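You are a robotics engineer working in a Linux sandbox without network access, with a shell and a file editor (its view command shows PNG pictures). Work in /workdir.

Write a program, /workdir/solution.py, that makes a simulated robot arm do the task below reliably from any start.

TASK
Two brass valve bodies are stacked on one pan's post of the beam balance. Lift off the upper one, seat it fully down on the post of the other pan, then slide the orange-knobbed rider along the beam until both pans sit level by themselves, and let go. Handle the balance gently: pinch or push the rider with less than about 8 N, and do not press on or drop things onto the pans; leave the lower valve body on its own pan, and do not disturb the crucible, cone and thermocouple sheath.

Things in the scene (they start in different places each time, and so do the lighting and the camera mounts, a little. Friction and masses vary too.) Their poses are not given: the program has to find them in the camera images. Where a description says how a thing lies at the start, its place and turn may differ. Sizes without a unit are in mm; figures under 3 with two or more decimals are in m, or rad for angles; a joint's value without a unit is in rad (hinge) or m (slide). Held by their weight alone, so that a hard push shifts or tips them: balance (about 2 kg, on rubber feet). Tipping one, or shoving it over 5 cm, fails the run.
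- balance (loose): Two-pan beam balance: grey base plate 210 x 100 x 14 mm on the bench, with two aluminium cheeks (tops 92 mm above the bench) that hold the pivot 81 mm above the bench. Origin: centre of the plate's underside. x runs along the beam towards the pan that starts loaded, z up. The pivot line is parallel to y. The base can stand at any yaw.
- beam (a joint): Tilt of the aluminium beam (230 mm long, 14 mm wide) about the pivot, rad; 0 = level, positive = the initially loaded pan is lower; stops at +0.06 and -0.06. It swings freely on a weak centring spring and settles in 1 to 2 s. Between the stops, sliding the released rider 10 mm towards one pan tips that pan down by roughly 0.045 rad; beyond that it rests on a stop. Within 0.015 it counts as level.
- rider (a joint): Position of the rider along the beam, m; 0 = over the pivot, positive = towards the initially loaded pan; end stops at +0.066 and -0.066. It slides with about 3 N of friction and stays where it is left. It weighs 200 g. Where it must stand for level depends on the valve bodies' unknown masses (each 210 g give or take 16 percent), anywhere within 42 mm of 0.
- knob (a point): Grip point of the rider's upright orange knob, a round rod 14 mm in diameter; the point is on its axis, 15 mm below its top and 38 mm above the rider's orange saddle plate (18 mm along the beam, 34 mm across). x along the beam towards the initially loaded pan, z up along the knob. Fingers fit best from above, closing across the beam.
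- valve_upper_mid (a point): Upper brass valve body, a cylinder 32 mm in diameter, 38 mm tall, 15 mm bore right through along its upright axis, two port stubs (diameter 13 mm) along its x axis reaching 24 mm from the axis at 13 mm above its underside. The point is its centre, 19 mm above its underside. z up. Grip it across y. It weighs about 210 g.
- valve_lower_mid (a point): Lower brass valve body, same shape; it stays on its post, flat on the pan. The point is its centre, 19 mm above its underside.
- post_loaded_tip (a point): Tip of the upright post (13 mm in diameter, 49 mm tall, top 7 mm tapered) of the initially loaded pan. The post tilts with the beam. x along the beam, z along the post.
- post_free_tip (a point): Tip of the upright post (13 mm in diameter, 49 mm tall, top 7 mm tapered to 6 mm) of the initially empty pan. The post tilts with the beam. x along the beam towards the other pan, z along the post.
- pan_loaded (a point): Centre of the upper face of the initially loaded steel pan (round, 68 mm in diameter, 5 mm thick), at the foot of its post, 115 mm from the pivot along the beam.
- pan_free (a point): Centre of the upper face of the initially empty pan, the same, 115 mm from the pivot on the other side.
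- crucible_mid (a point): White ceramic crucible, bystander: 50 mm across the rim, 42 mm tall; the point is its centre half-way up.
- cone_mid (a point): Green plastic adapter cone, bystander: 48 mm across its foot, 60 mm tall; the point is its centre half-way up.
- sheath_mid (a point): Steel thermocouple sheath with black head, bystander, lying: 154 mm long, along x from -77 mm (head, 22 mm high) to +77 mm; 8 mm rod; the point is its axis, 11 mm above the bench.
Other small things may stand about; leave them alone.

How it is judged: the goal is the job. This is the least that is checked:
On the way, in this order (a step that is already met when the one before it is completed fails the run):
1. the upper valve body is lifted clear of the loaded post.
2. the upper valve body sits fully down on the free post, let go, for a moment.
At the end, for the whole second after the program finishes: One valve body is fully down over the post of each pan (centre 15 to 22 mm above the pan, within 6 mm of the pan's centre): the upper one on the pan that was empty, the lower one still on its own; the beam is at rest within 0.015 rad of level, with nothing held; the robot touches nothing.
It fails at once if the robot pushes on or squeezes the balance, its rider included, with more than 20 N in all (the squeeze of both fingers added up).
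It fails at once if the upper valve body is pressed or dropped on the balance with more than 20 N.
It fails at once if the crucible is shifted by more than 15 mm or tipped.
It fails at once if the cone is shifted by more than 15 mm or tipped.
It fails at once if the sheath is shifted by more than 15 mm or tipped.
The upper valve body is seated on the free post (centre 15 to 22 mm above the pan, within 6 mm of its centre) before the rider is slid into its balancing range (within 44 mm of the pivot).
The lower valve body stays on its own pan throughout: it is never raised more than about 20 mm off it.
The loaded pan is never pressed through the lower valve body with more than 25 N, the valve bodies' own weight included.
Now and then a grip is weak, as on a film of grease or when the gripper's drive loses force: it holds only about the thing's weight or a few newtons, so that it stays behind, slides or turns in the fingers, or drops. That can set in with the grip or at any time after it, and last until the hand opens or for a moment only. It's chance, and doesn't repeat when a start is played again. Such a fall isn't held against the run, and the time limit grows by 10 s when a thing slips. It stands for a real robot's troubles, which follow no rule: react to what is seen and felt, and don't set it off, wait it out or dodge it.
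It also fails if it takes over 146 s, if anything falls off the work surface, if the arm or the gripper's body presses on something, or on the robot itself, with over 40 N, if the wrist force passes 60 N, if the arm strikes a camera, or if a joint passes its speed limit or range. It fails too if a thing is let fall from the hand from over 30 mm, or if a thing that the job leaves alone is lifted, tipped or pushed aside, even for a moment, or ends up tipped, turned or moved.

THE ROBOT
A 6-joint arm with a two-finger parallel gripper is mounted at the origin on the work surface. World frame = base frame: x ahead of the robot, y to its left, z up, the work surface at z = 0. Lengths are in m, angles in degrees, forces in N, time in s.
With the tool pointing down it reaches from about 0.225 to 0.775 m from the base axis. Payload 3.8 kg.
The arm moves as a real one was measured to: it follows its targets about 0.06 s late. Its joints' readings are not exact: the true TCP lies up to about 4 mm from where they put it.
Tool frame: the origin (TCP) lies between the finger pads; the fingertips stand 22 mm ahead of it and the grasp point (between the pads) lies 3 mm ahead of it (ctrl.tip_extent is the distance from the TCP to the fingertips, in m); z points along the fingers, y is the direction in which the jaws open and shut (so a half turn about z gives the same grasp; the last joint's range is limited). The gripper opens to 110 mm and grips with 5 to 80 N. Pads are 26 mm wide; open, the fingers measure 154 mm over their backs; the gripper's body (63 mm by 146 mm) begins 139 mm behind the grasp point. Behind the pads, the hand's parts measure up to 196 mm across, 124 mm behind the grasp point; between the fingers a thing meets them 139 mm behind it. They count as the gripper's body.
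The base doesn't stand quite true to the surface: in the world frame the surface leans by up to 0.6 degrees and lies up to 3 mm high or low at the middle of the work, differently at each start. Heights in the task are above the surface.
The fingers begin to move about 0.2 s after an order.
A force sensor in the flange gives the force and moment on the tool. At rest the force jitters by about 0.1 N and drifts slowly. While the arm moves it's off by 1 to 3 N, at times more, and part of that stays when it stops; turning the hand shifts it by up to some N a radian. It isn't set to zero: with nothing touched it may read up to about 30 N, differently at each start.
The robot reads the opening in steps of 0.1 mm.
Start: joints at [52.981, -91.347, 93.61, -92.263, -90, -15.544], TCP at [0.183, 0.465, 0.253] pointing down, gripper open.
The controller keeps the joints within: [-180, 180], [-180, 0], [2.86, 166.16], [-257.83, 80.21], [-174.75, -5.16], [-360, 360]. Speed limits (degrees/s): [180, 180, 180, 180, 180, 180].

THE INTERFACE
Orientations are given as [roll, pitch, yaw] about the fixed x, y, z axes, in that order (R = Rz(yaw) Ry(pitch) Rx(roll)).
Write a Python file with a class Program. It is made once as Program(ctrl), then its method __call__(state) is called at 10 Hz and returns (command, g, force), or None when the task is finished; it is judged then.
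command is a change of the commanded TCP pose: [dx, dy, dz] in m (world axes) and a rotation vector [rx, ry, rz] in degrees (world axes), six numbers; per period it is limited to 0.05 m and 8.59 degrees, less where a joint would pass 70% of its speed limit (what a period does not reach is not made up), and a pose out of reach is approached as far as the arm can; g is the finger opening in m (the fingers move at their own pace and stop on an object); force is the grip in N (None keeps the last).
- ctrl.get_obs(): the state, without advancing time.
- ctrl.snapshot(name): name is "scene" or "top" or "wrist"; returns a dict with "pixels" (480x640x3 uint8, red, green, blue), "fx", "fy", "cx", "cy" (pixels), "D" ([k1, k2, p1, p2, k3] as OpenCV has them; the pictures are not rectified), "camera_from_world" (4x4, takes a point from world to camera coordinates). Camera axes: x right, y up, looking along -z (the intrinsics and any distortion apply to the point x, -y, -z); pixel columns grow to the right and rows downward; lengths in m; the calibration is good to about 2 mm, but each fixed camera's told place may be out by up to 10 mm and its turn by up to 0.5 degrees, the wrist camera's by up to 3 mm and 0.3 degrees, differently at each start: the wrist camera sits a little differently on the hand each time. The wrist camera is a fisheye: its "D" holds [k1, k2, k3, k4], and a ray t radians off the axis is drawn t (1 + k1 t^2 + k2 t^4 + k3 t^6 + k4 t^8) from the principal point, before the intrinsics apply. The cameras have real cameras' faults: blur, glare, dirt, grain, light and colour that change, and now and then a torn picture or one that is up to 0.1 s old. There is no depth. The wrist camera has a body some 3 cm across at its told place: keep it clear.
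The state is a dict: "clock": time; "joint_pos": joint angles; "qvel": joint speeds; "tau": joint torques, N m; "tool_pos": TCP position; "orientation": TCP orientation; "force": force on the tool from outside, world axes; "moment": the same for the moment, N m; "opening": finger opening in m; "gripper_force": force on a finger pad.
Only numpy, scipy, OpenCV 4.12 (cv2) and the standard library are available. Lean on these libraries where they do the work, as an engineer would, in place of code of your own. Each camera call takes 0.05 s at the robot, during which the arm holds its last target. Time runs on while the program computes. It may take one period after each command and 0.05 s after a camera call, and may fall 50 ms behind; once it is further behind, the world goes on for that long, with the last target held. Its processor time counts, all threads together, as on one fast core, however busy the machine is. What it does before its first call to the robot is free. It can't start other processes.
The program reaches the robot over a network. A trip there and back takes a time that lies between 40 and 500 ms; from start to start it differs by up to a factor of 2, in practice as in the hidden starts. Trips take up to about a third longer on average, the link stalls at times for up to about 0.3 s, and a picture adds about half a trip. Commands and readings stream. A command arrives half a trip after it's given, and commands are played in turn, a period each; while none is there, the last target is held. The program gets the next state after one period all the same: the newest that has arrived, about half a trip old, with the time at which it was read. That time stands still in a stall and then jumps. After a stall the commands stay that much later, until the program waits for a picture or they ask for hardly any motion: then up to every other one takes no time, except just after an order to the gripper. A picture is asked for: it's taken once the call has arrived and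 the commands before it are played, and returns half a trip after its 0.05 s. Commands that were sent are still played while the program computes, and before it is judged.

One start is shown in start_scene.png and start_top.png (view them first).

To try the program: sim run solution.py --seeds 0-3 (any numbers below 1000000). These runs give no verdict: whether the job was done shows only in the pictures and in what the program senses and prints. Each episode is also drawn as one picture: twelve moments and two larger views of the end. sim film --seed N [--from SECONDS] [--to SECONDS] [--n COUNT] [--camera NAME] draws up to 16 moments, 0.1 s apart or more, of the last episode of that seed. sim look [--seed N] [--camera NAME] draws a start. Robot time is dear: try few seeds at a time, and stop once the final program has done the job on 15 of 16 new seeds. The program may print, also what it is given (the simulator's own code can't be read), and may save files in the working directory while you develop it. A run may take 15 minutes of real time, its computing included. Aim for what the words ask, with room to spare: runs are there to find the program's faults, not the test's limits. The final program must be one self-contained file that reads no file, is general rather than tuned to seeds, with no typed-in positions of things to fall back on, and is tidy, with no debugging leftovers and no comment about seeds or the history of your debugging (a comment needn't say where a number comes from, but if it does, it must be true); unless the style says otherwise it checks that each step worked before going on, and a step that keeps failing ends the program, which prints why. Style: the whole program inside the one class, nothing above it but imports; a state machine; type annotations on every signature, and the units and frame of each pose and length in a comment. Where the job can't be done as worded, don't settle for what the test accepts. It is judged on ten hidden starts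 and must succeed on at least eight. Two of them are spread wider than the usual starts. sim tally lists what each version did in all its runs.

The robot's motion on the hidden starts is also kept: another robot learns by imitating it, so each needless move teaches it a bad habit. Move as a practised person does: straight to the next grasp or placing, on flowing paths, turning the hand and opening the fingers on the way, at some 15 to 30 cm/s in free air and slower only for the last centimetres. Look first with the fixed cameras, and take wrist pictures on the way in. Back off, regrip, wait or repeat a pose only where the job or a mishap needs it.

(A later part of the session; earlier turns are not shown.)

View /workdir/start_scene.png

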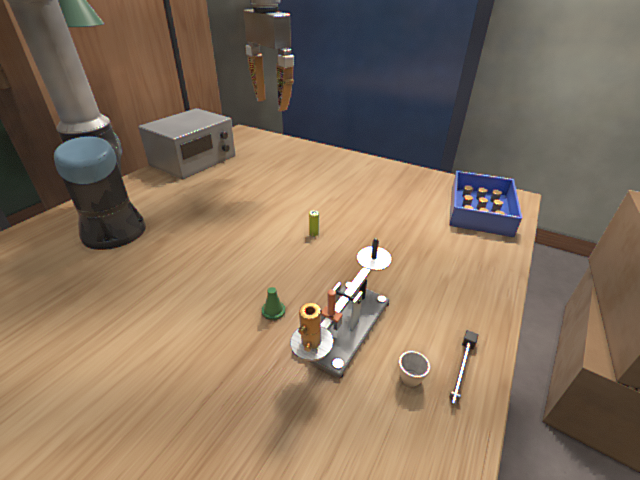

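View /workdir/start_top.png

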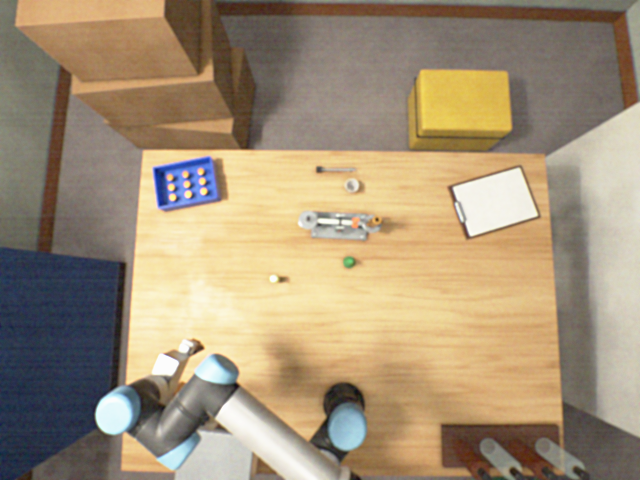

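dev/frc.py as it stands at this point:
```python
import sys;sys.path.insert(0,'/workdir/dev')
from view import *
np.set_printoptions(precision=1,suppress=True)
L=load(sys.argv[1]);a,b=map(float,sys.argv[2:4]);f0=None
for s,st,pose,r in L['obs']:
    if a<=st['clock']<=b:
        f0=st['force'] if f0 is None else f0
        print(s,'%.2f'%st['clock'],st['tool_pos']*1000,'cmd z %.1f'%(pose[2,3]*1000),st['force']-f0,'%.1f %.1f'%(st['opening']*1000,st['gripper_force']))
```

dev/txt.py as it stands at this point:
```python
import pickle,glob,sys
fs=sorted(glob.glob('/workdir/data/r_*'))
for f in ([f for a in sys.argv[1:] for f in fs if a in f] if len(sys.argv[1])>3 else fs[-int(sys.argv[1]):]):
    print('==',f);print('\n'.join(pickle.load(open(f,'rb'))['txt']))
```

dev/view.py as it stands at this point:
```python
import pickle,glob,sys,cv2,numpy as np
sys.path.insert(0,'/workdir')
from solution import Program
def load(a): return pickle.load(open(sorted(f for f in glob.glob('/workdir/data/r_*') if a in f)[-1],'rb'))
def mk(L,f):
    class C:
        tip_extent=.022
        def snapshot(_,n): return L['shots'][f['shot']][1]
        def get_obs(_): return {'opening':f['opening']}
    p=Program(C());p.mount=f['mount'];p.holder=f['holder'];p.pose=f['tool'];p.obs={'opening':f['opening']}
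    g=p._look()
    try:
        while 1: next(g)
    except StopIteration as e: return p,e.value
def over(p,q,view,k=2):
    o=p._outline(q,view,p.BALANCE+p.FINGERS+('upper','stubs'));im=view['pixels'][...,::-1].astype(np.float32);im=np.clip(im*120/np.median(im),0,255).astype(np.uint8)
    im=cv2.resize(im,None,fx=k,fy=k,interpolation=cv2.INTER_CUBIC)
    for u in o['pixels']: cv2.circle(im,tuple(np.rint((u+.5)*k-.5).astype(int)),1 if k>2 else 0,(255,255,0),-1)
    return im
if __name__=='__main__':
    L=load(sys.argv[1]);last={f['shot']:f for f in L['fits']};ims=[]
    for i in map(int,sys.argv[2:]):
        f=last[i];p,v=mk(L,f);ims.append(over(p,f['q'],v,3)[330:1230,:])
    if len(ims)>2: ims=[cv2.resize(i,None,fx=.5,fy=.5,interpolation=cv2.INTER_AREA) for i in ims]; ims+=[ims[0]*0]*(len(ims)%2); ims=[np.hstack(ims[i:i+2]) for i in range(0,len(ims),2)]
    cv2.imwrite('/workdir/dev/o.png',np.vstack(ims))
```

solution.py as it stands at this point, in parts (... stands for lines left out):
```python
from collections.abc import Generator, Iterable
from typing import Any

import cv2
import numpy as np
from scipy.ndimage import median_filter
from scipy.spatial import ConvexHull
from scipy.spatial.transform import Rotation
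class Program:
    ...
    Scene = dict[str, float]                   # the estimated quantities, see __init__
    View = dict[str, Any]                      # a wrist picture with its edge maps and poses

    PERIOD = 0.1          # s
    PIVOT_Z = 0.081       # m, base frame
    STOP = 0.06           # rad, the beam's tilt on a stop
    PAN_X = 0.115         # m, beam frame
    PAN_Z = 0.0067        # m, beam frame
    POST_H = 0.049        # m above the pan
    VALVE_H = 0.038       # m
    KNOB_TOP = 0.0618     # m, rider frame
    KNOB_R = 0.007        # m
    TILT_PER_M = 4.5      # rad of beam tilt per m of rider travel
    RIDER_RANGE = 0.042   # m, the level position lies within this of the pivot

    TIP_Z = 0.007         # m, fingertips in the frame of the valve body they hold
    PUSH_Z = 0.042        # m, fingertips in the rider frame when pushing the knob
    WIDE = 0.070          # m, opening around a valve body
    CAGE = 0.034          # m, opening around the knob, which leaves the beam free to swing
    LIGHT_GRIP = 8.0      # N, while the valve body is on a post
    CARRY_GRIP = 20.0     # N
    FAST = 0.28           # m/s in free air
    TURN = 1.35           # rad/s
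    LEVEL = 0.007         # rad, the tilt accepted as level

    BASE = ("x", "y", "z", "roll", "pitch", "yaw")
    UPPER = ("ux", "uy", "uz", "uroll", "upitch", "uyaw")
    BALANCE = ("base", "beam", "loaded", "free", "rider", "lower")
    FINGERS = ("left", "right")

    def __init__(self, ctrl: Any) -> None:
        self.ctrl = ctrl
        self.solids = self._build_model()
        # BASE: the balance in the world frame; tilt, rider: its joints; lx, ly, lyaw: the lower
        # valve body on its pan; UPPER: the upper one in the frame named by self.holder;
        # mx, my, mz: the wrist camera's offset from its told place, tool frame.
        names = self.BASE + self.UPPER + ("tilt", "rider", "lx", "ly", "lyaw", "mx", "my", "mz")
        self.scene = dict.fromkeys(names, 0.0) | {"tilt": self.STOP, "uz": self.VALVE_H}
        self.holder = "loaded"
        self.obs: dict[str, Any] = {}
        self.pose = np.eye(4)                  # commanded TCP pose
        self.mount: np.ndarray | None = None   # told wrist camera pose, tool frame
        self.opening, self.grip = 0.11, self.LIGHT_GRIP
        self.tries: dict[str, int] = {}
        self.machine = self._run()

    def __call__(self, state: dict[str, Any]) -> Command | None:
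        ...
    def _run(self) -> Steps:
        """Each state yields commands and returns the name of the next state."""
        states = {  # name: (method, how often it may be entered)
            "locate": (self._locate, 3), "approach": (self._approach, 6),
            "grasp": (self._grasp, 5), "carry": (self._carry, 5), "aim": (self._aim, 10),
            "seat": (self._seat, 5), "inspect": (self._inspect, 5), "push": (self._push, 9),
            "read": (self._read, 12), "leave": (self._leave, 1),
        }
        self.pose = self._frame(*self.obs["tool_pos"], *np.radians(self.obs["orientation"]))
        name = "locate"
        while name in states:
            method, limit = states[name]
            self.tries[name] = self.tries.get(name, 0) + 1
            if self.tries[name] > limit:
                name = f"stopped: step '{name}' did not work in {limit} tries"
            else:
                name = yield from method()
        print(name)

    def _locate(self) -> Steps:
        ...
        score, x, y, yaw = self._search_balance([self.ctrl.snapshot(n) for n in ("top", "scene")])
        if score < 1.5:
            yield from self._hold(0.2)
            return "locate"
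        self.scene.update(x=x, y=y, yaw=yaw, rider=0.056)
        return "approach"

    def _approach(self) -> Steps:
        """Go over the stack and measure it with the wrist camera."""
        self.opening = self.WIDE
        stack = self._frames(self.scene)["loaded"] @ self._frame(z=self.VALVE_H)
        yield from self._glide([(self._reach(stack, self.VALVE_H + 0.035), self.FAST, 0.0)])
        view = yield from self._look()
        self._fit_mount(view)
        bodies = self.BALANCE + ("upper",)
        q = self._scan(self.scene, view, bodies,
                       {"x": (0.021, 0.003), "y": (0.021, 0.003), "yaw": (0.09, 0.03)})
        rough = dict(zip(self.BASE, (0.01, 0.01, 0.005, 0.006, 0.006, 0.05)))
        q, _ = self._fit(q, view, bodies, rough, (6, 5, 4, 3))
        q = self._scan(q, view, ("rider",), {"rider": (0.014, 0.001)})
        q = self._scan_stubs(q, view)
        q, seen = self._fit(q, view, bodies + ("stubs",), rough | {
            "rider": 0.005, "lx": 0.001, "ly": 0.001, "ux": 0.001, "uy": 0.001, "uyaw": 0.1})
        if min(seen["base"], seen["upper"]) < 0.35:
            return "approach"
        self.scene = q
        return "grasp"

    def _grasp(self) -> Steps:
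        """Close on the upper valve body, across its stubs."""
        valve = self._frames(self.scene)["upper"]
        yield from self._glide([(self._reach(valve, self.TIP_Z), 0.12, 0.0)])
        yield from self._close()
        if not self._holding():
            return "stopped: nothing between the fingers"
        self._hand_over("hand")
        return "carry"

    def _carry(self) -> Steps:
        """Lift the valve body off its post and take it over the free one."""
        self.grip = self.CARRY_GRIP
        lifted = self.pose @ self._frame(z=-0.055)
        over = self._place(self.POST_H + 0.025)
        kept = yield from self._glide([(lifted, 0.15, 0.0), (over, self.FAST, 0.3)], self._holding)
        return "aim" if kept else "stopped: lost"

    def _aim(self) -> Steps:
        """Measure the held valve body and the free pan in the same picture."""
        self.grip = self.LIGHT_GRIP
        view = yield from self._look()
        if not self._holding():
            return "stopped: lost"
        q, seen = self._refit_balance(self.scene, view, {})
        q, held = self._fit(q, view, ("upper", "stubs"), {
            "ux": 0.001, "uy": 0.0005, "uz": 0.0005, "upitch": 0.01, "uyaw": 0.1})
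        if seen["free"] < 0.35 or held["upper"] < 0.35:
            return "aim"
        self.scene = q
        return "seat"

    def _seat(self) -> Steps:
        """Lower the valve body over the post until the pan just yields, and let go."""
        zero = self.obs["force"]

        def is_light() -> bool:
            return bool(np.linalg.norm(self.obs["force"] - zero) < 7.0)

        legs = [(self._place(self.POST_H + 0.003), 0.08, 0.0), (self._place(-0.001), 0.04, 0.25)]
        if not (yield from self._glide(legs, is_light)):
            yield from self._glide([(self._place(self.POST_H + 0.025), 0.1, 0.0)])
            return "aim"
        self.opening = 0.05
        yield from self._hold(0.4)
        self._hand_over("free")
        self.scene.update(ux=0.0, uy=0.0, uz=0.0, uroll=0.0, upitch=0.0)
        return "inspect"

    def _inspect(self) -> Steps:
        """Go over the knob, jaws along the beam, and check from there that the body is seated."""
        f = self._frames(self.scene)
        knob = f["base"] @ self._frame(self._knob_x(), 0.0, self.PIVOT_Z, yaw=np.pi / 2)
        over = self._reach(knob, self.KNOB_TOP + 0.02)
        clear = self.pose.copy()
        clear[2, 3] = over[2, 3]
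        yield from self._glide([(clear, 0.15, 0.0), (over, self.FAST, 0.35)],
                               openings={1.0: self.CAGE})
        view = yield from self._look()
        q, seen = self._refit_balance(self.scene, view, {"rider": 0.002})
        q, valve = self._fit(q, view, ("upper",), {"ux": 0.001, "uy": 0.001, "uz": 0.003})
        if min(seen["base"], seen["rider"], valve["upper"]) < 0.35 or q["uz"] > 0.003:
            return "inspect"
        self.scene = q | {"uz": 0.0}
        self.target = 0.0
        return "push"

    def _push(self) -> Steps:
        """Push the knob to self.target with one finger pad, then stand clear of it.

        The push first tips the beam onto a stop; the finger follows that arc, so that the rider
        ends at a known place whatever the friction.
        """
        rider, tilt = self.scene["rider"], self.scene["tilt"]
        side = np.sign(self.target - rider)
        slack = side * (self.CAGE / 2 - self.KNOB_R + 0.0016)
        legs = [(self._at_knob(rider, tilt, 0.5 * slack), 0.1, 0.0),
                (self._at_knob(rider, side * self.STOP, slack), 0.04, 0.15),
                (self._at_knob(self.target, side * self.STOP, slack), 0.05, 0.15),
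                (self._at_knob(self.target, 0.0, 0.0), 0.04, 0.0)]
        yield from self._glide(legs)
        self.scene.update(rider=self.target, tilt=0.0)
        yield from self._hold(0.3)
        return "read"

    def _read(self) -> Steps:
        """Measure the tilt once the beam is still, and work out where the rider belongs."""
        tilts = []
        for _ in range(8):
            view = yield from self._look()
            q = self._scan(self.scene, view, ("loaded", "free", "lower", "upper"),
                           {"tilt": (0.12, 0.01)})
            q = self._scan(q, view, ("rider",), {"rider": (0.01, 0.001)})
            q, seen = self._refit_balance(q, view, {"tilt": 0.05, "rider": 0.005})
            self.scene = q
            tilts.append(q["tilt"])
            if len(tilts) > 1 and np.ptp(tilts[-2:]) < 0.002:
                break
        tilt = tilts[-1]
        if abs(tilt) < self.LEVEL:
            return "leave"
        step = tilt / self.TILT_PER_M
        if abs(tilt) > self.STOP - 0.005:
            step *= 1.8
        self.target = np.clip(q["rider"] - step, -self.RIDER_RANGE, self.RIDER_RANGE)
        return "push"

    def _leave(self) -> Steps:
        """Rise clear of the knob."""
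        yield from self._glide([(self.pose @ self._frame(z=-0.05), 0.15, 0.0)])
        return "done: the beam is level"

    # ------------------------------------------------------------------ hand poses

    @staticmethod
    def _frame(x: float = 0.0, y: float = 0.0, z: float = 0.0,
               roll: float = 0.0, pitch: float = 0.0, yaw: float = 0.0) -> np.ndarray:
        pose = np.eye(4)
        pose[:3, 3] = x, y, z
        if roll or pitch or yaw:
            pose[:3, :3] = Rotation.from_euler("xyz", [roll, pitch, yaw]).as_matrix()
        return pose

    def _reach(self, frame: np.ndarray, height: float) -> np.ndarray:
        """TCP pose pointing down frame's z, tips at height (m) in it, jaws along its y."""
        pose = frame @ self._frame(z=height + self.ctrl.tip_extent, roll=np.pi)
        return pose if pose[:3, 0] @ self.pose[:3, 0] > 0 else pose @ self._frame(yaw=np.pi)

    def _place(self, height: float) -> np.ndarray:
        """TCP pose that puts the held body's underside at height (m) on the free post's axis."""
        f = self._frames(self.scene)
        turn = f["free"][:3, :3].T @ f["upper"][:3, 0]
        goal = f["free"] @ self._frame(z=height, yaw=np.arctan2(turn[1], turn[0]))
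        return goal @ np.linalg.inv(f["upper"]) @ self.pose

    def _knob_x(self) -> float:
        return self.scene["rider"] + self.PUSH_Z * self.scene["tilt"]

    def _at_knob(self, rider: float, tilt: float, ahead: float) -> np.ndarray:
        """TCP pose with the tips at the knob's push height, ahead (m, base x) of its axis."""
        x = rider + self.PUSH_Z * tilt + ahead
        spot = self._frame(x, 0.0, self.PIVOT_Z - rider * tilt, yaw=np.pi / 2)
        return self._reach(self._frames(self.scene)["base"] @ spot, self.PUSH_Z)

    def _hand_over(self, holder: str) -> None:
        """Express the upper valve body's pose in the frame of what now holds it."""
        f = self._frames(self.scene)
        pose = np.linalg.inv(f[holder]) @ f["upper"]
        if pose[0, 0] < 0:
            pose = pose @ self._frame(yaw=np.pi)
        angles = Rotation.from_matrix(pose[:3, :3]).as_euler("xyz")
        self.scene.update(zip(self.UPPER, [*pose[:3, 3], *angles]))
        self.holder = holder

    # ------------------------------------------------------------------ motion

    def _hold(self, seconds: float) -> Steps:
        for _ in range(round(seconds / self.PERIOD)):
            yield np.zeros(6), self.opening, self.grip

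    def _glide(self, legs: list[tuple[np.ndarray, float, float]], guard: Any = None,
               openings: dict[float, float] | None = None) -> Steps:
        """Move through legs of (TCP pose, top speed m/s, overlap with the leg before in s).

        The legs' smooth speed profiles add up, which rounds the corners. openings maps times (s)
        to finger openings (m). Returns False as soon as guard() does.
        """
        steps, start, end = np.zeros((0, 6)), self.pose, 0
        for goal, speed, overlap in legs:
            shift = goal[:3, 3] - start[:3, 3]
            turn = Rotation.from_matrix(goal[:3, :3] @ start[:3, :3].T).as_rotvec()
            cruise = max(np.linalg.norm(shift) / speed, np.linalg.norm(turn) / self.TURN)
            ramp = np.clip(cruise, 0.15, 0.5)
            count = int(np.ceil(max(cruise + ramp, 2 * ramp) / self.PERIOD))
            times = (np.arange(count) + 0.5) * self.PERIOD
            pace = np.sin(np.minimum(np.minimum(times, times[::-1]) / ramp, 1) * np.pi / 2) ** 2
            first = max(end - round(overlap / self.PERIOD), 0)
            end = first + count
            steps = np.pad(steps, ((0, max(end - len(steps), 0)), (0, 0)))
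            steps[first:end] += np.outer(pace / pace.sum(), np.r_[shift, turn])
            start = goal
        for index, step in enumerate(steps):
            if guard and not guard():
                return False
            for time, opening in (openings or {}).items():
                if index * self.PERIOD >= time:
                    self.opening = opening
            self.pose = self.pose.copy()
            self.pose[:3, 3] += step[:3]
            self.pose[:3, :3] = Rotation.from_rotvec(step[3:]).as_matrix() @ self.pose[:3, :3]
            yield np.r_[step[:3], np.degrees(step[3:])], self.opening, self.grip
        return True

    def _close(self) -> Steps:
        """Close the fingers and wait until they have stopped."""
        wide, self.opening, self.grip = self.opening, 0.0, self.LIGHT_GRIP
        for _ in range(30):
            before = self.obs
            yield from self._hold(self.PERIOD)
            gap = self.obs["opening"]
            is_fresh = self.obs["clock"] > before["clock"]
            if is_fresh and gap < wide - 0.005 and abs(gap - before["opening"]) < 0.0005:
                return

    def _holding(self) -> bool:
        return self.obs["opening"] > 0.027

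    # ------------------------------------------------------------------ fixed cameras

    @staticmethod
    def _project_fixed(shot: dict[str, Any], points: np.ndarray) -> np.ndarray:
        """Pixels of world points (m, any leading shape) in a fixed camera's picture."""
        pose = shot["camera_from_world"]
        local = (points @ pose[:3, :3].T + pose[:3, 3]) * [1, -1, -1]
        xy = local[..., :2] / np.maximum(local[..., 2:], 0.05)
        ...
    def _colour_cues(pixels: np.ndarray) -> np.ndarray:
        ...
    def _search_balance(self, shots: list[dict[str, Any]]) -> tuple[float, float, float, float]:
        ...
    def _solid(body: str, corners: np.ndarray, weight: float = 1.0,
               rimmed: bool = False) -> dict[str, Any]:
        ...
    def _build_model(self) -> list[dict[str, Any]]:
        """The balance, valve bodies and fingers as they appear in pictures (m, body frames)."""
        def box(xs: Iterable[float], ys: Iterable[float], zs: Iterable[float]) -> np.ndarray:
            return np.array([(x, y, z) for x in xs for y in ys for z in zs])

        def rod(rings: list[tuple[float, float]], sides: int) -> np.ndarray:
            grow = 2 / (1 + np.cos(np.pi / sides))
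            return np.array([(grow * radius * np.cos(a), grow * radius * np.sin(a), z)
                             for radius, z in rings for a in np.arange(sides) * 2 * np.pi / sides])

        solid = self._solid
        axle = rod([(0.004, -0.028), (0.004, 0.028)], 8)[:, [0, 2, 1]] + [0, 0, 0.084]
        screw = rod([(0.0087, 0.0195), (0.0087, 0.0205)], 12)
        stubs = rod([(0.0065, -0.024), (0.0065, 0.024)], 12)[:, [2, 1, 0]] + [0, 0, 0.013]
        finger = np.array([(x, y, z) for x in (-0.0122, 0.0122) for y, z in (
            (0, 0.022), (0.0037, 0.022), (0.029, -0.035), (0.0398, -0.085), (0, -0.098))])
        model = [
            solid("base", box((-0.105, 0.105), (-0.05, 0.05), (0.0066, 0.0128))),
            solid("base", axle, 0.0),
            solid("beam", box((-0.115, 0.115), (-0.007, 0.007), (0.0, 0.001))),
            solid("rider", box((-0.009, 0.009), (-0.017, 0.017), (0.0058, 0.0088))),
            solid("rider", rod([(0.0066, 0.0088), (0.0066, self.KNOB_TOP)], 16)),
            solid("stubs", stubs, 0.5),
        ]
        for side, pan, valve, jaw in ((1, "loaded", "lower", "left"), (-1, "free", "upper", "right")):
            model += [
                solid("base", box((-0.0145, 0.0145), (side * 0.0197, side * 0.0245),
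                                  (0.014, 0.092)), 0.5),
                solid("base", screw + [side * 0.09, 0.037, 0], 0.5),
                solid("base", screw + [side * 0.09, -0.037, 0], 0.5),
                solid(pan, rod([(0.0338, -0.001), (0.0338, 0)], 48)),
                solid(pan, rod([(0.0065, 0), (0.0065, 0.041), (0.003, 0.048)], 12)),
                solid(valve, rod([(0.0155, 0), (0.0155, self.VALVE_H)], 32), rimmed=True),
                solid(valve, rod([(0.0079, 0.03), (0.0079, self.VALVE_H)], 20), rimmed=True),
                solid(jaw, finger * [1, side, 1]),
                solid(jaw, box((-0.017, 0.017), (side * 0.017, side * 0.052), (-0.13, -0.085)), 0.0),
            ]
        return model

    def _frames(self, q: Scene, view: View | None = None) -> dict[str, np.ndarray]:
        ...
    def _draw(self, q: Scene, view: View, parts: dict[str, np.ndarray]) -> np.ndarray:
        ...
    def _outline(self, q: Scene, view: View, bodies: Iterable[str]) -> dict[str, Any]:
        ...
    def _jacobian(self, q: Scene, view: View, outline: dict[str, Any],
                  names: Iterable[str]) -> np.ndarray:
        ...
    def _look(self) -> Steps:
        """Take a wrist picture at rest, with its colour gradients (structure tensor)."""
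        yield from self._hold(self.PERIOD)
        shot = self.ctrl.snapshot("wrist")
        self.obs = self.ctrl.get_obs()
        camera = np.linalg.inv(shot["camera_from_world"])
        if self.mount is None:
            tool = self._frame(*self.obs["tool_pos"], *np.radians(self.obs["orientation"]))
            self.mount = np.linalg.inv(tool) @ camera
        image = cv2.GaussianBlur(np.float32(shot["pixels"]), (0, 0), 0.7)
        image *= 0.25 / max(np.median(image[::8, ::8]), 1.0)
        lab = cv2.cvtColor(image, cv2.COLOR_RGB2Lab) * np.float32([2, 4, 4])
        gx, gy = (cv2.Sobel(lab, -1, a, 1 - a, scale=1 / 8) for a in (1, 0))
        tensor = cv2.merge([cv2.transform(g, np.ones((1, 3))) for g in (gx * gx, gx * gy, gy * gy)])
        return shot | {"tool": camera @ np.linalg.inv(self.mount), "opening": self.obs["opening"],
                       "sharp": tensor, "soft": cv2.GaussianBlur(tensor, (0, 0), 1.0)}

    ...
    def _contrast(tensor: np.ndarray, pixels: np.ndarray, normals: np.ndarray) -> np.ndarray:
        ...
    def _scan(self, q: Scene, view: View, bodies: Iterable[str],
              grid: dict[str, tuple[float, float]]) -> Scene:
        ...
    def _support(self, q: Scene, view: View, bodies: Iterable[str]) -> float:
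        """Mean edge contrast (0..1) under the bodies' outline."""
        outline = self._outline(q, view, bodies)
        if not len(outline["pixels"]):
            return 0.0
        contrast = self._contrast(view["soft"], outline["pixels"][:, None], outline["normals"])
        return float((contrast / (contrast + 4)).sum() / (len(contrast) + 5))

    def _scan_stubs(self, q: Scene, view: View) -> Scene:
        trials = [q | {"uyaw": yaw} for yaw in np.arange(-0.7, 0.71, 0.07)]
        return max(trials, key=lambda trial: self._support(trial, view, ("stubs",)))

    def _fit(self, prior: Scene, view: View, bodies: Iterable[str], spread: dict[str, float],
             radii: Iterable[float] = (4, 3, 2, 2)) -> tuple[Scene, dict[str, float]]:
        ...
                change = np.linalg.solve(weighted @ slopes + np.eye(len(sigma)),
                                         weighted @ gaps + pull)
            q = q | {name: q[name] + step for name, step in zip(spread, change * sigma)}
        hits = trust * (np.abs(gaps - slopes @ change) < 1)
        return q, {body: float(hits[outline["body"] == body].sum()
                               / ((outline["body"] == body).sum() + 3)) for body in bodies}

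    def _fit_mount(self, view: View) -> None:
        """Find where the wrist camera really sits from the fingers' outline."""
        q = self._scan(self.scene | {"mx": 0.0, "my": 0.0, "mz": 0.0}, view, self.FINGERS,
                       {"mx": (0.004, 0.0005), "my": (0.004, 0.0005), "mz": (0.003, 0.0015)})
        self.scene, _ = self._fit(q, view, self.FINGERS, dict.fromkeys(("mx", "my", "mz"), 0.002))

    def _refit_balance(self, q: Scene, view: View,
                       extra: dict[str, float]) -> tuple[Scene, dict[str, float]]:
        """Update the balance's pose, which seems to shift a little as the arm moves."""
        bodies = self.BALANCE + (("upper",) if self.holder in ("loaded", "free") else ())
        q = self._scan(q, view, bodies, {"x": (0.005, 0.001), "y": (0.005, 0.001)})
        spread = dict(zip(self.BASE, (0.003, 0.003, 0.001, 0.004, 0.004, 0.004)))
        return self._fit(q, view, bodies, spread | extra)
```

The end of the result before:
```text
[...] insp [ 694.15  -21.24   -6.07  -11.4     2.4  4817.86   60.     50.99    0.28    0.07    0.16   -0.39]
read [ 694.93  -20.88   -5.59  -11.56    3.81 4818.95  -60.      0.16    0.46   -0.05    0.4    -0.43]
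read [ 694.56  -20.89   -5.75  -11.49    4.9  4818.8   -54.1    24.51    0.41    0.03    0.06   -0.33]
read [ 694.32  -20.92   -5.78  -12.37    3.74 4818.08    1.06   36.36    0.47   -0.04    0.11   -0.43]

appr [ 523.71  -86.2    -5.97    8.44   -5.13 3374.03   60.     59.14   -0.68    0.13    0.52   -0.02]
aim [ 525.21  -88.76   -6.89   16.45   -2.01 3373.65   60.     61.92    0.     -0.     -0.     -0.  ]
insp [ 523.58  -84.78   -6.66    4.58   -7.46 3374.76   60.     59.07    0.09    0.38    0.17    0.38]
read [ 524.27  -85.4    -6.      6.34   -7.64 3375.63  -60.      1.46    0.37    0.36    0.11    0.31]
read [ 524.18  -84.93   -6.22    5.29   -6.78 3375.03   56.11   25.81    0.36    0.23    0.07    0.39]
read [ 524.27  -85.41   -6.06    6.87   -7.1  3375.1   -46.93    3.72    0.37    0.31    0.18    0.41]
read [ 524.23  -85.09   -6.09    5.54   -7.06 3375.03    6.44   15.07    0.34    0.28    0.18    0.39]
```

```bash
cd /workdir; tail -n +3 dev/b1.txt; tail -n +3 dev/b3.txt | head -20
```

```text
appr [ 583.98  -63.59   -4.22   -2.11   -0.05 3764.01   60.     55.92   -0.19    0.27    0.65    0.21]
aim [ 586.8   -64.03   -6.73   19.33   12.28 3743.81   60.     79.6    -0.     -0.      0.     -0.  ]
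insp [ 583.61  -64.24   -5.21   -4.28   -1.65 3765.09   60.     55.99    0.16    0.32    0.3    -0.14]
read [ 584.17  -64.52   -4.83   -3.71   -2.96 3766.15  -60.      2.11    0.18    0.14    0.47    0.16]
read [ 584.06  -64.11   -5.07   -3.56   -1.53 3766.22   41.07   26.28    0.18    0.23    0.24   -0.02]
read [ 584.17  -64.3    -5.15   -3.04    0.   3765.04    4.02   18.18    0.08    0.23    0.27    0.  ]

appr [ 545.77  -15.73   -5.63   -8.6    -0.91 4124.82   60.     57.87   -0.09    0.34    0.32    0.36]
aim [ 549.06  -17.49   -5.08   -5.92   -7.59 4124.19   60.     57.75   -0.     -0.     -0.      0.  ]
insp [ 547.15  -15.71   -5.12   -9.85   -2.5  4123.29   60.     58.05    0.15    0.28   -0.04   -0.33]
read [ 547.94  -15.84   -5.2   -11.04   -3.44 4124.51  -10.31    0.28    0.48    0.24   -0.05   -0.44]
read [ 547.85  -15.75   -5.1   -11.35   -1.67 4124.22    2.4     2.41    0.21    0.3    -0.11   -0.35]

appr [ 525.21   20.83   -3.78    4.98   -6.11 4307.66   60.     51.47   -0.55    0.29    0.39    0.23]
aim [ 528.4    19.43   -3.34    9.44   -9.96 4308.27   60.     50.55    0.     -0.     -0.     -0.  ]
insp [ 526.82   20.36   -3.64    6.86   -9.53 4307.92   60.     51.51    0.39    0.19    0.32   -0.14]
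read [ 527.67   20.31   -3.43    8.66   -9.32 4307.84  -45.32    0.41    0.26    0.22    0.31   -0.32]
read [ 527.56   20.38   -3.49    8.79   -9.72 4307.6     5.36   10.91    0.1     0.06    0.28   -0.38]

appr [ 694.16  -20.74   -5.7    -7.6     2.3  4817.25   60.     51.21   -0.42    0.14    0.42    0.11]
aim [ 697.29  -21.05   -6.56   -6.02   -5.42 4818.71   60.     50.03   -0.     -0.      0.     -0.  ]
insp [ 693.3   -21.24   -5.67  -11.73    3.39 4818.15   60.     50.94    0.19    0.02    0.24   -0.43]
read [ 694.2   -20.99   -5.49  -11.47    3.07 4818.77  -60.      0.16    0.35   -0.11    0.5    -0.46]
read [ 693.84  -20.94   -5.7   -11.52    4.97 4818.8   -53.94   24.49    0.29   -0.01    0.16   -0.37]
read [ 693.6   -20.95   -5.72  -12.31    4.28 4818.34    1.47   36.31    0.36   -0.09    0.21   -0.47]

appr [ 524.6   -86.01   -5.      8.18   -2.28 3374.     60.     59.17   -0.68    0.13    0.34    0.  ]
aim [ 525.55  -88.67   -6.13   16.09   -4.75 3373.35   60.     61.93    0.     -0.     -0.     -0.  ]
insp [ 523.94  -85.56   -6.04    4.78   -5.55 3374.26   60.     59.09    0.      0.44    0.21    0.41]
read [ 524.49  -86.1    -5.93    6.31   -7.32 3375.54  -60.      1.51    0.25    0.41    0.04    0.27]
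read [ 524.44  -85.65   -6.04    5.16   -5.41 3374.61   56.43   25.79    0.22    0.27    0.16    0.42]
read [ 524.49  -86.13   -5.95    6.85   -6.98 3374.98  -46.34    3.77    0.26    0.36    0.2     0.4 ]
read [ 524.47  -85.79   -5.97    5.41   -6.31 3374.74    6.91   15.09    0.23    0.31    0.26    0.41]

appr [ 582.81  -64.52   -5.4    -1.47   -2.43 3764.22   60.     55.93   -0.13    0.24    0.74    0.18]
aim [ 585.59  -64.1    -8.31   16.89   14.34 3745.29   60.     81.06   -0.     -0.      0.     -0.  ]
insp [ 582.53  -63.01   -6.11   -5.97   -3.09 3765.72   60.     56.04    0.26    0.23    0.04   -0.24]
read [ 583.28  -63.38   -4.99   -5.04   -3.8  3766.28  -60.      2.04    0.34    0.06    0.2     0.06]
read [ 583.11  -62.99   -5.19   -5.22   -2.91 3766.65   41.92   26.31    0.33    0.15   -0.     -0.13]
read [ 583.22  -63.22   -5.27   -4.32   -1.35 3765.3     4.92   18.17    0.22    0.14    0.01   -0.11]

appr [ 545.03  -17.03   -6.81   -7.98   -2.91 4124.95   60.     57.85    0.04    0.33    0.37    0.33]
aim [ 548.42  -18.12   -6.55   -5.22   -4.82 4123.82   60.     57.75   -0.     -0.     -0.      0.  ]
insp [ 545.65  -14.99   -5.87  -11.91   -4.83 4124.03   60.     58.15    0.3     0.26   -0.28   -0.42]
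read [ 546.71  -15.13   -5.26  -12.76   -4.88 4124.68   -9.44    0.28    0.6     0.21   -0.27   -0.55]
read [ 546.63  -14.99   -5.26  -12.58   -2.19 4124.33    2.63    2.39    0.38    0.22   -0.38   -0.44]

appr [ 524.58   19.51   -4.86    5.29   -8.27 4307.68   60.     51.45   -0.55    0.3     0.49    0.23]
aim [ 528.17   18.65   -4.58    9.89   -6.4  4308.43   60.     50.6     0.     -0.     -0.     -0.  ]
insp [ 528.31   19.63   -4.42    8.81  -10.41 4307.55   60.     51.61    0.46    0.19    0.16   -0.1 ]
read [ 529.01   19.83   -3.46   10.21   -7.9  4308.32  -45.84    0.33    0.37    0.32    0.1    -0.22]
read [ 528.93   19.88   -3.54   10.71   -8.63 4307.98    5.97   10.75    0.23    0.13    0.08   -0.3 ]

appr [ 694.41  -22.21   -6.89   -6.9     0.31 4817.33   60.     51.19   -0.33    0.12    0.53    0.09]
```

```bash
cd /workdir; python3 - <<'E'
s=open('solution.py').read()
def R(a,b):
    global s
    assert a in s,a
    s=s.replace(a,b)
R("PAN_Z = 0.0067","PAN_Z = 0.0046");R("KNOB_TOP = 0.0618","KNOB_TOP = 0.0595");R("PUSH_Z = 0.042","PUSH_Z = 0.040")
R("TILT_PER_M = 4.5 ","TILT_PER_M = 4.8 ")
R("(0.0087, 0.0195), (0.0087, 0.0205)","(0.0087, 0.0176), (0.0087, 0.0186)")
R("box((-0.105, 0.105), (-0.05, 0.05), (0.0066, 0.0128))","box((-0.1046, 0.1046), (-0.0497, 0.0497), (0.0047, 0.0115))")
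R("(-0.007, 0.007), (0.0, 0.001)","(-0.0065, 0.0065), (0.0, 0.0004)")
R("(0.0058, 0.0088)","(0.0046, 0.0076)");R("(0.0066, 0.0088), (0.0066, self","(0.0066, 0.0076), (0.0066, self")
R("side * 0.0197, side * 0.0245","side * 0.0199, side * 0.0243");R("(0.014, 0.092)","(0.012, 0.091)")
R("(0.0338, -0.001)","(0.0338, -0.0005)");R("(0.0065, 0.041), (0.003, 0.048)","(0.0065, 0.0414), (0.003, 0.0484)")
R("(0.0155, 0), (0.0155, self","(0.0153, 0), (0.0153, self");R("(0.0079, 0.03), (0.0079, self","(0.0081, 0.03), (0.0081, self")
R("[0, 0, 0.084]","[0, 0, self.PIVOT_Z]")
open('solution.py','w').write(s)
E
cat > dev/c.py <<'E'
import sys;sys.path.insert(0,'/workdir/dev')
from view import *
from scipy.spatial.transform import Rotation as Ro
np.set_printoptions(precision=1,suppress=True,linewidth=220)
for fn in sorted(glob.glob('/workdir/data/r_*')):
    L=pickle.load(open(fn,'rb'));last={f['state']:f for f in L['fits']}
    f=last['approach'];p,v=mk(L,f);q=f['q'];out=[]
    for a in(-.028,-.014,0,.014,.028):
        v2=dict(v);m=p.mount;p.mount=p._frame(yaw=a)@m
        q2,g=p._fit(q,v,p.FINGERS,dict(mx=.003,my=.003,mz=.003),(5,4,3,2,2));out.append('%.2f'%(g['left']+g['right']));p.mount=m
    A=p._frames(q)['free'];f=last['aim'];p,v=mk(L,f);B=p._frames(f['q'])['free']
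    d=(np.linalg.inv(A)@B)[:3,3]*1000
    q=f['prior'];r=[]
    for dz in(0,.012):
        q1=p._scan(q|{'uz':q['uz']+dz},v,('upper','stubs'),dict(ux=(.004,.001),uz=(.024,.002),upitch=(.15,.05)))
        q1,g=p._fit(q1,v,('upper','stubs'),dict(ux=.002,uy=.0005,uz=.005,upitch=.05,uyaw=.1))
        r.append(np.array([q1[k]*1000 for k in('ux','uz','upitch')]+[g['upper']*100]))
    print(out,d,*r)
E
python3 dev/c.py
```

```text
['1.11', '1.03', '1.23', '1.10', '0.97'] [-1.   2.2 -0.2] [  0.9 -31.1  -7.9  56.3] [  0.8 -30.8  -9.8  56.8]
['0.98', '0.94', '1.00', '1.01', '0.81'] [-1.   3.5  0.3] [  0.7 -31.1   7.2  53.5] [  0.7 -31.1   7.2  53.5]
['1.18', '1.28', '1.46', '1.29', '1.14'] [-0.5  3.2  0.6] [  0.4 -29.8  -4.   60.1] [  0.4 -29.8  -4.   60.1]
['1.14', '1.21', '1.27', '1.21', '1.08'] [-0.2  2.8 -0.8] [  1.8 -33.2  -4.1  66.3] [  1.8 -33.3  -5.2  66.3]
['1.30', '1.28', '1.54', '1.27', '1.11'] [-0.6  2.2 -0.5] [  1.1 -34.4  40.8  56.4] [  1.1 -34.4  40.8  56.4]
['1.14', '1.22', '1.40', '1.37', '1.10'] [ 0.5  3.3 -1.1] [  0.3 -32.7   7.2  63.9] [  0.3 -32.7   7.2  63.9]
['0.93', '1.04', '1.15', '1.11', '0.83'] [-0.7  2.7  0.8] [  0.1 -29.2 -15.1  60.6] [  0.1 -29.2 -15.1  60.6]
['1.21', '1.11', '1.38', '1.11', '1.01'] [0.2 3.2 0.3] [  0.8 -31.5   0.6  55.5] [  0.7 -31.1  -2.6  55.5]
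['1.14', '1.10', '1.15', '1.15', '1.09'] [0.1 2.6 0.4] [  1.2 -31.6  -8.7  63.6] [  1.2 -31.4  -9.6  63. ]
```

```bash
cd /workdir; python3 - <<'E'
s=open('solution.py').read()
def R(a,b):
    global s
    assert a in s,a
    s=s.replace(a,b)
def SEC(a,b,new):
    global s
    i=s.index(a);j=s.index(b,i);s=s[:i]+new+s[j:]
R("    LEVEL = 0.007         # rad, the tilt accepted as level\n","""    LEVEL = 0.006         # rad, the tilt accepted as level
    SEEN = 0.35           # share of a body's outline that must lie on edges in a picture
    HAND_YAW = 0.0125     # rad about tool z, by which the hand stands off its joints' readings
""")
R("    RIDER_RANGE =","    SETTLING = 0.65       # s, time constant of the released beam\n    RIDER_RANGE =")
R("    CAGE =","    SHUT = 0.022          # m, opening ordered on a valve body; a lost one leaves room for the post\n    CAGE =")
R("        self.tries: dict","""        self.target = 0.0                      # m, beam frame: where to push the rider next
        self.bounds = [-self.RIDER_RANGE, self.RIDER_RANGE]  # m, beam frame: around level
        self.tries: dict""")
R('''"read": (self._read, 12), "leave": (self._leave, 1),''','''"read": (self._read, 12), "leave": (self._leave, 1), "find": (self._find, 6),''')
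SEC("    def _approach","    # ------------------------------------------------------------------ hand poses",'''    def _approach(self) -> Steps:
        """Go over the stack and measure it with the wrist camera."""
        self.opening = self.WIDE
        stack = self._frames(self.scene)["upper"]
        yield from self._glide([(self._reach(stack, self.VALVE_H + 0.035), self.FAST, 0.0)])
        view = yield from self._look()
        q, fingers = self._fit_mount(self.scene, view)
        bodies = self.BALANCE + ("upper",)
        q = self._scan(q, view, bodies, {"x": (0.03, 0.003), "y": (0.03, 0.003), "yaw": (0.1, 0.03)})
        rough = dict(zip(self.BASE, (0.01, 0.01, 0.005, 0.006, 0.006, 0.05)))
        q, _ = self._fit(q, view, bodies, rough, (6, 5, 4, 3))
        q = self._scan(q, view, ("rider",), {"rider": (0.016, 0.001)})
        q = max((q | {"uyaw": yaw} for yaw in np.arange(-0.84, 0.85, 0.07)),
                key=lambda trial: self._support(trial, view, ("stubs",)))
        q, seen = self._fit(q, view, bodies + ("stubs",), rough | {
            "rider": 0.005, "lx": 0.001, "ly": 0.001, "ux": 0.001, "uy": 0.001, "uyaw": 0.1})
        if min(seen["base"], seen["loaded"], max(fingers.values())) < self.SEEN:
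            return "approach"
        self.scene = q
        if seen["upper"] < self.SEEN:
            return "find" if "carry" in self.tries else "approach"
        return "grasp"

    def _grasp(self) -> Steps:
        """Close on the upper valve body, across its stubs."""
        valve = self._frames(self.scene)["upper"]
        yield from self._glide([(self._reach(valve, self.TIP_Z), 0.13, 0.0)])
        if not (yield from self._close()):
            return (yield from self._back_off())
        self._hand_over("hand")
        return "carry"

    def _carry(self) -> Steps:
        """Lift the valve body off its post and take it over the free one."""
        self.grip = self.CARRY_GRIP
        legs = [(self.pose @ self._frame(z=-0.055), 0.15, 0.0),
                (self._place(self.POST_H + 0.025), self.FAST, 0.3)]
        if (yield from self._glide(legs, self._is_holding, brake=True)):
            return "aim"
        return (yield from self._back_off())

    def _aim(self) -> Steps:
        """Measure the held valve body and the free pan in the same picture."""
        self.grip = self.LIGHT_GRIP
        view = yield from self._look()
        if not self._is_holding():
            return (yield from self._back_off())
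        q, seen = self._refit_balance(self.scene, view, {})
        q, held = self._fit_held(q, view)
        if min(seen["free"], held["upper"]) < self.SEEN:
            return "aim"
        self.scene = q
        return "seat"

    def _seat(self) -> Steps:
        """Lower the valve body over the post until the pan just yields, and let go."""
        zero = self.obs["force"]

        def is_well() -> bool:
            return self._is_holding() and np.linalg.norm(self.obs["force"] - zero) < 7.0

        legs = [(self._place(self.POST_H + 0.002), 0.08, 0.0), (self._place(-0.002), 0.04, 0.25)]
        if not (yield from self._glide(legs, is_well)):
            if not self._is_holding():
                return (yield from self._back_off())
            yield from self._glide([(self._place(self.POST_H + 0.025), 0.1, 0.0)])
            return "aim"
        self.opening = 0.05
        yield from self._hold(0.3)
        self._expect_on("free")
        return "inspect"

    def _inspect(self) -> Steps:
        """Go over the knob, jaws along the beam, and check from there that the body is seated."""
        over = self._at_knob(self.scene["rider"], self.scene["tilt"], 0.0)
        over = over @ self._frame(z=self.PUSH_Z - self.KNOB_TOP - 0.02)
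        clear = self.pose.copy()
        clear[2, 3] = max(over[2, 3], clear[2, 3])
        yield from self._glide([(clear, 0.15, 0.0), (over, self.FAST, 0.3)], opening=self.CAGE)
        view = yield from self._look()
        q, seen = self._refit_balance(self.scene, view, {"rider": 0.002})
        if min(seen["base"], seen["rider"], seen["lower"]) < self.SEEN:
            return "inspect"
        self.scene = q
        return "push" if self._is_seated(q, view) else "find"

    def _push(self) -> Steps:
        """Push the knob to self.target with one finger pad, then stand clear of it.

        The push first tips the beam onto a stop; the finger follows that arc, so that the rider
        ends at a known place whatever the friction.
        """
        rider, tilt = self.scene["rider"], self.scene["tilt"]
        side = np.sign(self.target - rider)
        ahead = side * (self.CAGE / 2 - self.KNOB_R + 0.0016)  # m; the pad gives a little
        zero = self.obs["force"]
        legs = [(self._at_knob(rider, tilt, 0.5 * ahead), 0.1, 0.0),
                (self._at_knob(rider, side * self.STOP, ahead), 0.04, 0.15),
                (self._at_knob(self.target, side * self.STOP, ahead), 0.06, 0.15),
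                (self._at_knob(self.target, 0.0, 0.0), 0.05, 0.0)]
        if not (yield from self._glide(legs, lambda: np.linalg.norm(self.obs["force"] - zero) < 10)):
            yield from self._glide([(self.pose @ self._frame(y=0, z=-0.04), 0.1, 0.0)])
            return "stopped: the rider resists"
        self.scene.update(rider=self.target, tilt=0.0)
        yield from self._hold(0.6)
        return "read"

    def _read(self) -> Steps:
        """Watch the beam settle, and work out from its tilt where the rider belongs."""
        last = None  # (time s, tilt rad) in the picture before
        for _ in range(8):
            view = yield from self._look()
            q = self._scan(self.scene, view, ("loaded", "free", "lower", "upper"),
                           {"tilt": (0.12, 0.01)})
            q = self._scan(q, view, ("rider",), {"rider": (0.01, 0.001)})
            q, seen = self._refit_balance(q, view, {"tilt": 0.05, "rider": 0.005})
            if min(seen[body] for body in ("base", "loaded", "free", "rider")) < self.SEEN:
                continue
            self.scene = q
            if last:
                swing = q["tilt"] - last[1]
                rest = q["tilt"] + swing / np.expm1(max(view["time"] - last[0], 0.4) / self.SETTLING)
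                if abs(rest) < self.LEVEL and abs(swing) < 0.004:
                    return "leave"
                if abs(rest) > self.LEVEL and abs(swing) < min(0.3 * abs(rest), 0.012):
                    self._choose_target(q["rider"], rest)
                    return "push"
            last = view["time"], q["tilt"]
        return "read"

    def _choose_target(self, rider: float, tilt: float) -> None:
        """Set the next rider position from its present one (m) and the tilt at rest (rad)."""
        limit = self.STOP - 0.005  # rad; a tilt beyond this may be the stop's
        span = limit / self.TILT_PER_M
        if tilt > limit:
            self.bounds[1] = rider - span
            self.target = max(rider - 2 * span, np.mean(self.bounds))
        elif tilt < -limit:
            self.bounds[0] = rider + span
            self.target = min(rider + 2 * span, np.mean(self.bounds))
        else:
            self.target = rider - tilt / self.TILT_PER_M

    def _leave(self) -> Steps:
        """Rise clear of the knob."""
        yield from self._glide([(self.pose @ self._frame(z=-0.045), 0.15, 0.0)])
        return "done: the valve body is moved and the beam is level"

    def _back_off(self) -> Steps:
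        """With the valve body lost, rise clear and go and look where it most likely is."""
        f = self._frames(self.scene)
        gaps = {pan: np.linalg.norm((self.obs["tool_pos"] - f[pan][:3, 3])[:2])
                for pan in ("loaded", "free")}
        pan = min(gaps, key=gaps.get)
        self._expect_on(pan)
        self.opening = 0.05
        clear = self.pose.copy()
        clear[2, 3] = max(clear[2, 3], f["base"][2, 3] + 0.2)
        yield from self._hold(0.2)
        yield from self._glide([(clear, 0.15, 0.0)])
        if gaps[pan] > 0.04:
            return "find"
        return "approach" if pan == "loaded" else "inspect"

    def _find(self) -> Steps:
        self.opening = 0.11
        base = self._frames(self.scene)["base"]
        yield from self._glide([(self._reach(base, 0.28) @ self._frame(0.06), self.FAST, 0.0)])
        view = yield from self._look()
        q, seen = self._refit_balance(self.scene, view, {})
        self.ctrl.snapshot("scene")
        return "stopped: lost"

''')
R('''    def _knob_x(self) -> float:
        return self.scene["rider"] + self.PUSH_Z * self.scene["tilt"]

''','')
R('''        self.holder = holder
''','''        self.holder = holder

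    def _expect_on(self, pan: str) -> None:
        """Take the upper valve body to be down on that pan's post."""
        self._hand_over(pan)
        height = self.VALVE_H if pan == "loaded" else 0.0
        self.scene.update(ux=0.0, uy=0.0, uz=height, uroll=0.0, upitch=0.0)
''')
SEC("    def _glide","        steps, start, end",'''    def _glide(self, legs: list[tuple[np.ndarray, float, float]],
               guard: Callable[[], bool] | None = None, brake: bool = False,
               opening: float | None = None) -> Steps:
        """Move through legs of (TCP pose, top speed m/s, overlap with the leg before in s).

        The legs' smooth speed profiles add up, which rounds the corners. The fingers go to
        opening (m) half-way. Returns False once guard() does, stopping dead unless brake is set.
        """
''')
SEC("        for index, step in enumerate(steps)","    # ------------------------------------------------------------------ fixed",'''        for index, step in enumerate(steps):
            if guard and not guard():
                for share in (0.6, 0.25) if brake else ():
                    yield self._step(step * share)
                return False
            if opening and index >= len(steps) / 2:
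                self.opening = opening
            yield self._step(step)
        return True

    def _step(self, step: np.ndarray) -> Command:
        """Command a shift (m) and rotation vector (rad) of the TCP, world axes."""
        self.pose = self.pose.copy()
        self.pose[:3, 3] += step[:3]
        self.pose[:3, :3] = Rotation.from_rotvec(step[3:]).as_matrix() @ self.pose[:3, :3]
        return np.r_[step[:3], np.degrees(step[3:])], self.opening, self.grip

    def _close(self) -> Steps:
        """Close the fingers; returns whether they stop on a valve body."""
        self.opening, self.grip = self.SHUT, self.LIGHT_GRIP
        for _ in range(20):
            yield from self._hold(self.PERIOD)
            if self._is_holding() and self.obs["opening"] < 0.034 and self.obs["gripper_force"] > 4:
                return True
        return False

    def _is_holding(self) -> bool:
        return self.obs["opening"] > self.SHUT + 0.003

''')
SEC("        image = cv2.GaussianBlur(np.float32(shot","        image *=",'''        tool = camera @ np.linalg.inv(self.mount)
        if np.abs(tool - self.pose).max() > 0.003:  # the arm fell short of its commands
            self.pose = tool
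        image = cv2.GaussianBlur(np.float32(shot["pixels"]), (0, 0), 0.7)
''')
SEC('        return shot | {"tool"',"    @staticmethod",'''        return shot | {"tool": tool @ self._frame(yaw=self.HAND_YAW), "time": self.obs["clock"],
                       "opening": self.obs["opening"],
                       "sharp": tensor, "soft": cv2.GaussianBlur(tensor, (0, 0), 1.0)}

''')
SEC("    def _scan_stubs","    def _fit(","")
SEC("    def _fit_mount","    def _refit_balance",'''    def _fit_mount(self, q: Scene, view: View) -> tuple[Scene, dict[str, float]]:
        """Find where the wrist camera really sits from the fingers' outline."""
        q = self._scan(q | {"mx": 0.0, "my": 0.0, "mz": 0.0}, view, self.FINGERS,
                       {"mx": (0.004, 0.0005), "my": (0.004, 0.0005), "mz": (0.003, 0.0015)})
        return self._fit(q, view, self.FINGERS, dict.fromkeys(("mx", "my", "mz"), 0.002))

    def _fit_held(self, q: Scene, view: View) -> tuple[Scene, dict[str, float]]:
        """Fit the valve body in the hand: as gripped, else slid down, else also turned."""
        bodies = ("upper", "stubs")
        play = {"uy": 0.0005, "upitch": 0.01, "uyaw": 0.1}
        slid = self._scan(q, view, bodies, {"uz": (0.026, 0.001)})
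        slid, seen = self._fit(slid, view, bodies, play | {"uz": 0.005})
        if abs(slid["uz"] - q["uz"]) < 0.0025:
            slid, seen = self._fit(q, view, bodies, play | {"ux": 0.001, "uz": 0.0005})
        if seen["upper"] > self.SEEN:
            return slid, seen
        trials = [self._scan(q | {"upitch": q["upitch"] + turn}, view, bodies,
                             {"ux": (0.016, 0.001), "uz": (0.026, 0.002)})
                  for turn in np.arange(-0.6, 0.61, 0.1)]
        turned = max(trials, key=lambda trial: self._support(trial, view, bodies))
        return self._fit(turned, view, bodies, play | {"ux": 0.002, "uz": 0.002, "upitch": 0.05})

    def _is_seated(self, q: Scene, view: View) -> bool:
        """Whether the upper valve body is seen where q has it, down on its post."""
        fitted, seen = self._fit(q, view, ("upper",), {"ux": 0.001, "uy": 0.001, "uz": 0.003})
        return seen["upper"] > self.SEEN and fitted["uz"] < q["uz"] + 0.003

''')
R("import Generator, Iterable","import Callable, Generator, Iterable")
open('solution.py','w').write(s)
E
sed -i "s/def get_obs(_): return {'opening':f\['opening'\]}/def get_obs(_): return {'opening':f['opening'],'clock':0}/" dev/view.py
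cat > dev/c.py <<'E'
import sys;sys.path.insert(0,'/workdir/dev')
from view import *
np.set_printoptions(precision=2,suppress=True,linewidth=220)
for fn in sorted(glob.glob('/workdir/data/r_*')):
    L=pickle.load(open(fn,'rb'));last={f['state']:f for f in L['fits']};out=[]
    f=last['approach'];p,v=mk(L,f);q,g=p._refit_balance(f['q'],v,{});A=p._frames(q)['free'];out.append(g['upper'])
    f=last['aim'];p,v=mk(L,f);q,_=p._refit_balance(f['q'],v,{});B=p._frames(q)['free']
    p.holder='free';out.append(p._fit(q|dict(ux=0,uy=0,uz=0,upitch=0),v,('upper',),{"ux": 0.001, "uy": 0.001, "uz": 0.003})[1]['upper'])
    p.holder='hand';q2,g=p._fit_held(q|{k:f['prior'][k] for k in p.UPPER},v)
    f=last['inspect'];p,v=mk(L,f);q,_=p._refit_balance(f['q']|{'uz':0},v,{})
    r,g1=p._fit(q,v,('upper',),{"ux": 0.001, "uy": 0.001, "uz": 0.003});out+=[g1['upper'],r['uz']*1000]
    p.holder='loaded';out.append(p._fit(q|{'uz':.038},v,('upper',),{"ux": 0.001, "uy": 0.001, "uz": 0.003})[1]['upper'])
    print(np.array(out),(np.linalg.inv(A)@B)[:3,3]*1000,np.array([q2[k]*1000 for k in p.UPPER]),g)
E
python3 dev/c.py
```

```text
[ 0.69  0.28  0.62 -1.58  0.28] [-0.85 -0.6  -1.28] [  0.16   0.23 -29.28   0.   -10.27   0.4 ] {'upper': 0.5510446252957196, 'stubs': 0.4388677195498818}
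[ 0.73  0.18  0.88 -1.35  0.24] [-0.97  0.73 -0.51] [  0.18  -0.33 -29.14   0.    -6.47  -0.5 ] {'upper': 0.5076375612070863, 'stubs': 0.47615909576416016}
[ 0.72  0.21  0.75 -2.44  0.28] [-0.45  0.26 -0.47] [  0.07   0.16 -29.12   0.    -2.85  20.23] {'upper': 0.6095359802246094, 'stubs': 0.4988078594207764}
[ 0.71  0.23  0.81 -2.22  0.2 ] [ 0.14 -0.07 -3.07] [  0.24   0.16 -29.45   0.    -8.07   9.79] {'upper': 0.5978682531069403, 'stubs': 0.5059581555818257}
[ 0.69  0.25  0.76 -0.15  0.28] [-0.46 -0.86 -1.74] [ -0.07   0.23 -29.05   0.     5.75  27.11] {'upper': 0.4824563147316516, 'stubs': 0.38968725765452666}
[ 0.74  0.17  0.8  -1.64  0.27] [ 0.04  0.52 -1.05] [  0.     0.08 -31.63  -0.     2.57 -36.27] {'upper': 0.6279677807445257, 'stubs': 0.4347234333262724}
[ 0.69  0.2   0.75 -3.18  0.23] [-0.49 -0.56 -0.94] [ -0.04  -0.15 -29.14   0.    -8.62 -46.87] {'upper': 0.60713433528292, 'stubs': 0.4917234119616057}
[ 0.69  0.13  0.71 -1.09  0.2 ] [ 0.39  0.2  -1.02] [  0.06  -0.07 -29.3    0.    -5.    33.26] {'upper': 0.5551124678717719, 'stubs': 0.4797969818115234}
[ 0.7   0.21  0.71 -0.07  0.21] [ 0.39 -0.32 -1.28] [  0.23   0.39 -29.35   0.    -7.39  30.35] {'upper': 0.6404796055385045, 'stubs': 0.5151077270507812}
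```

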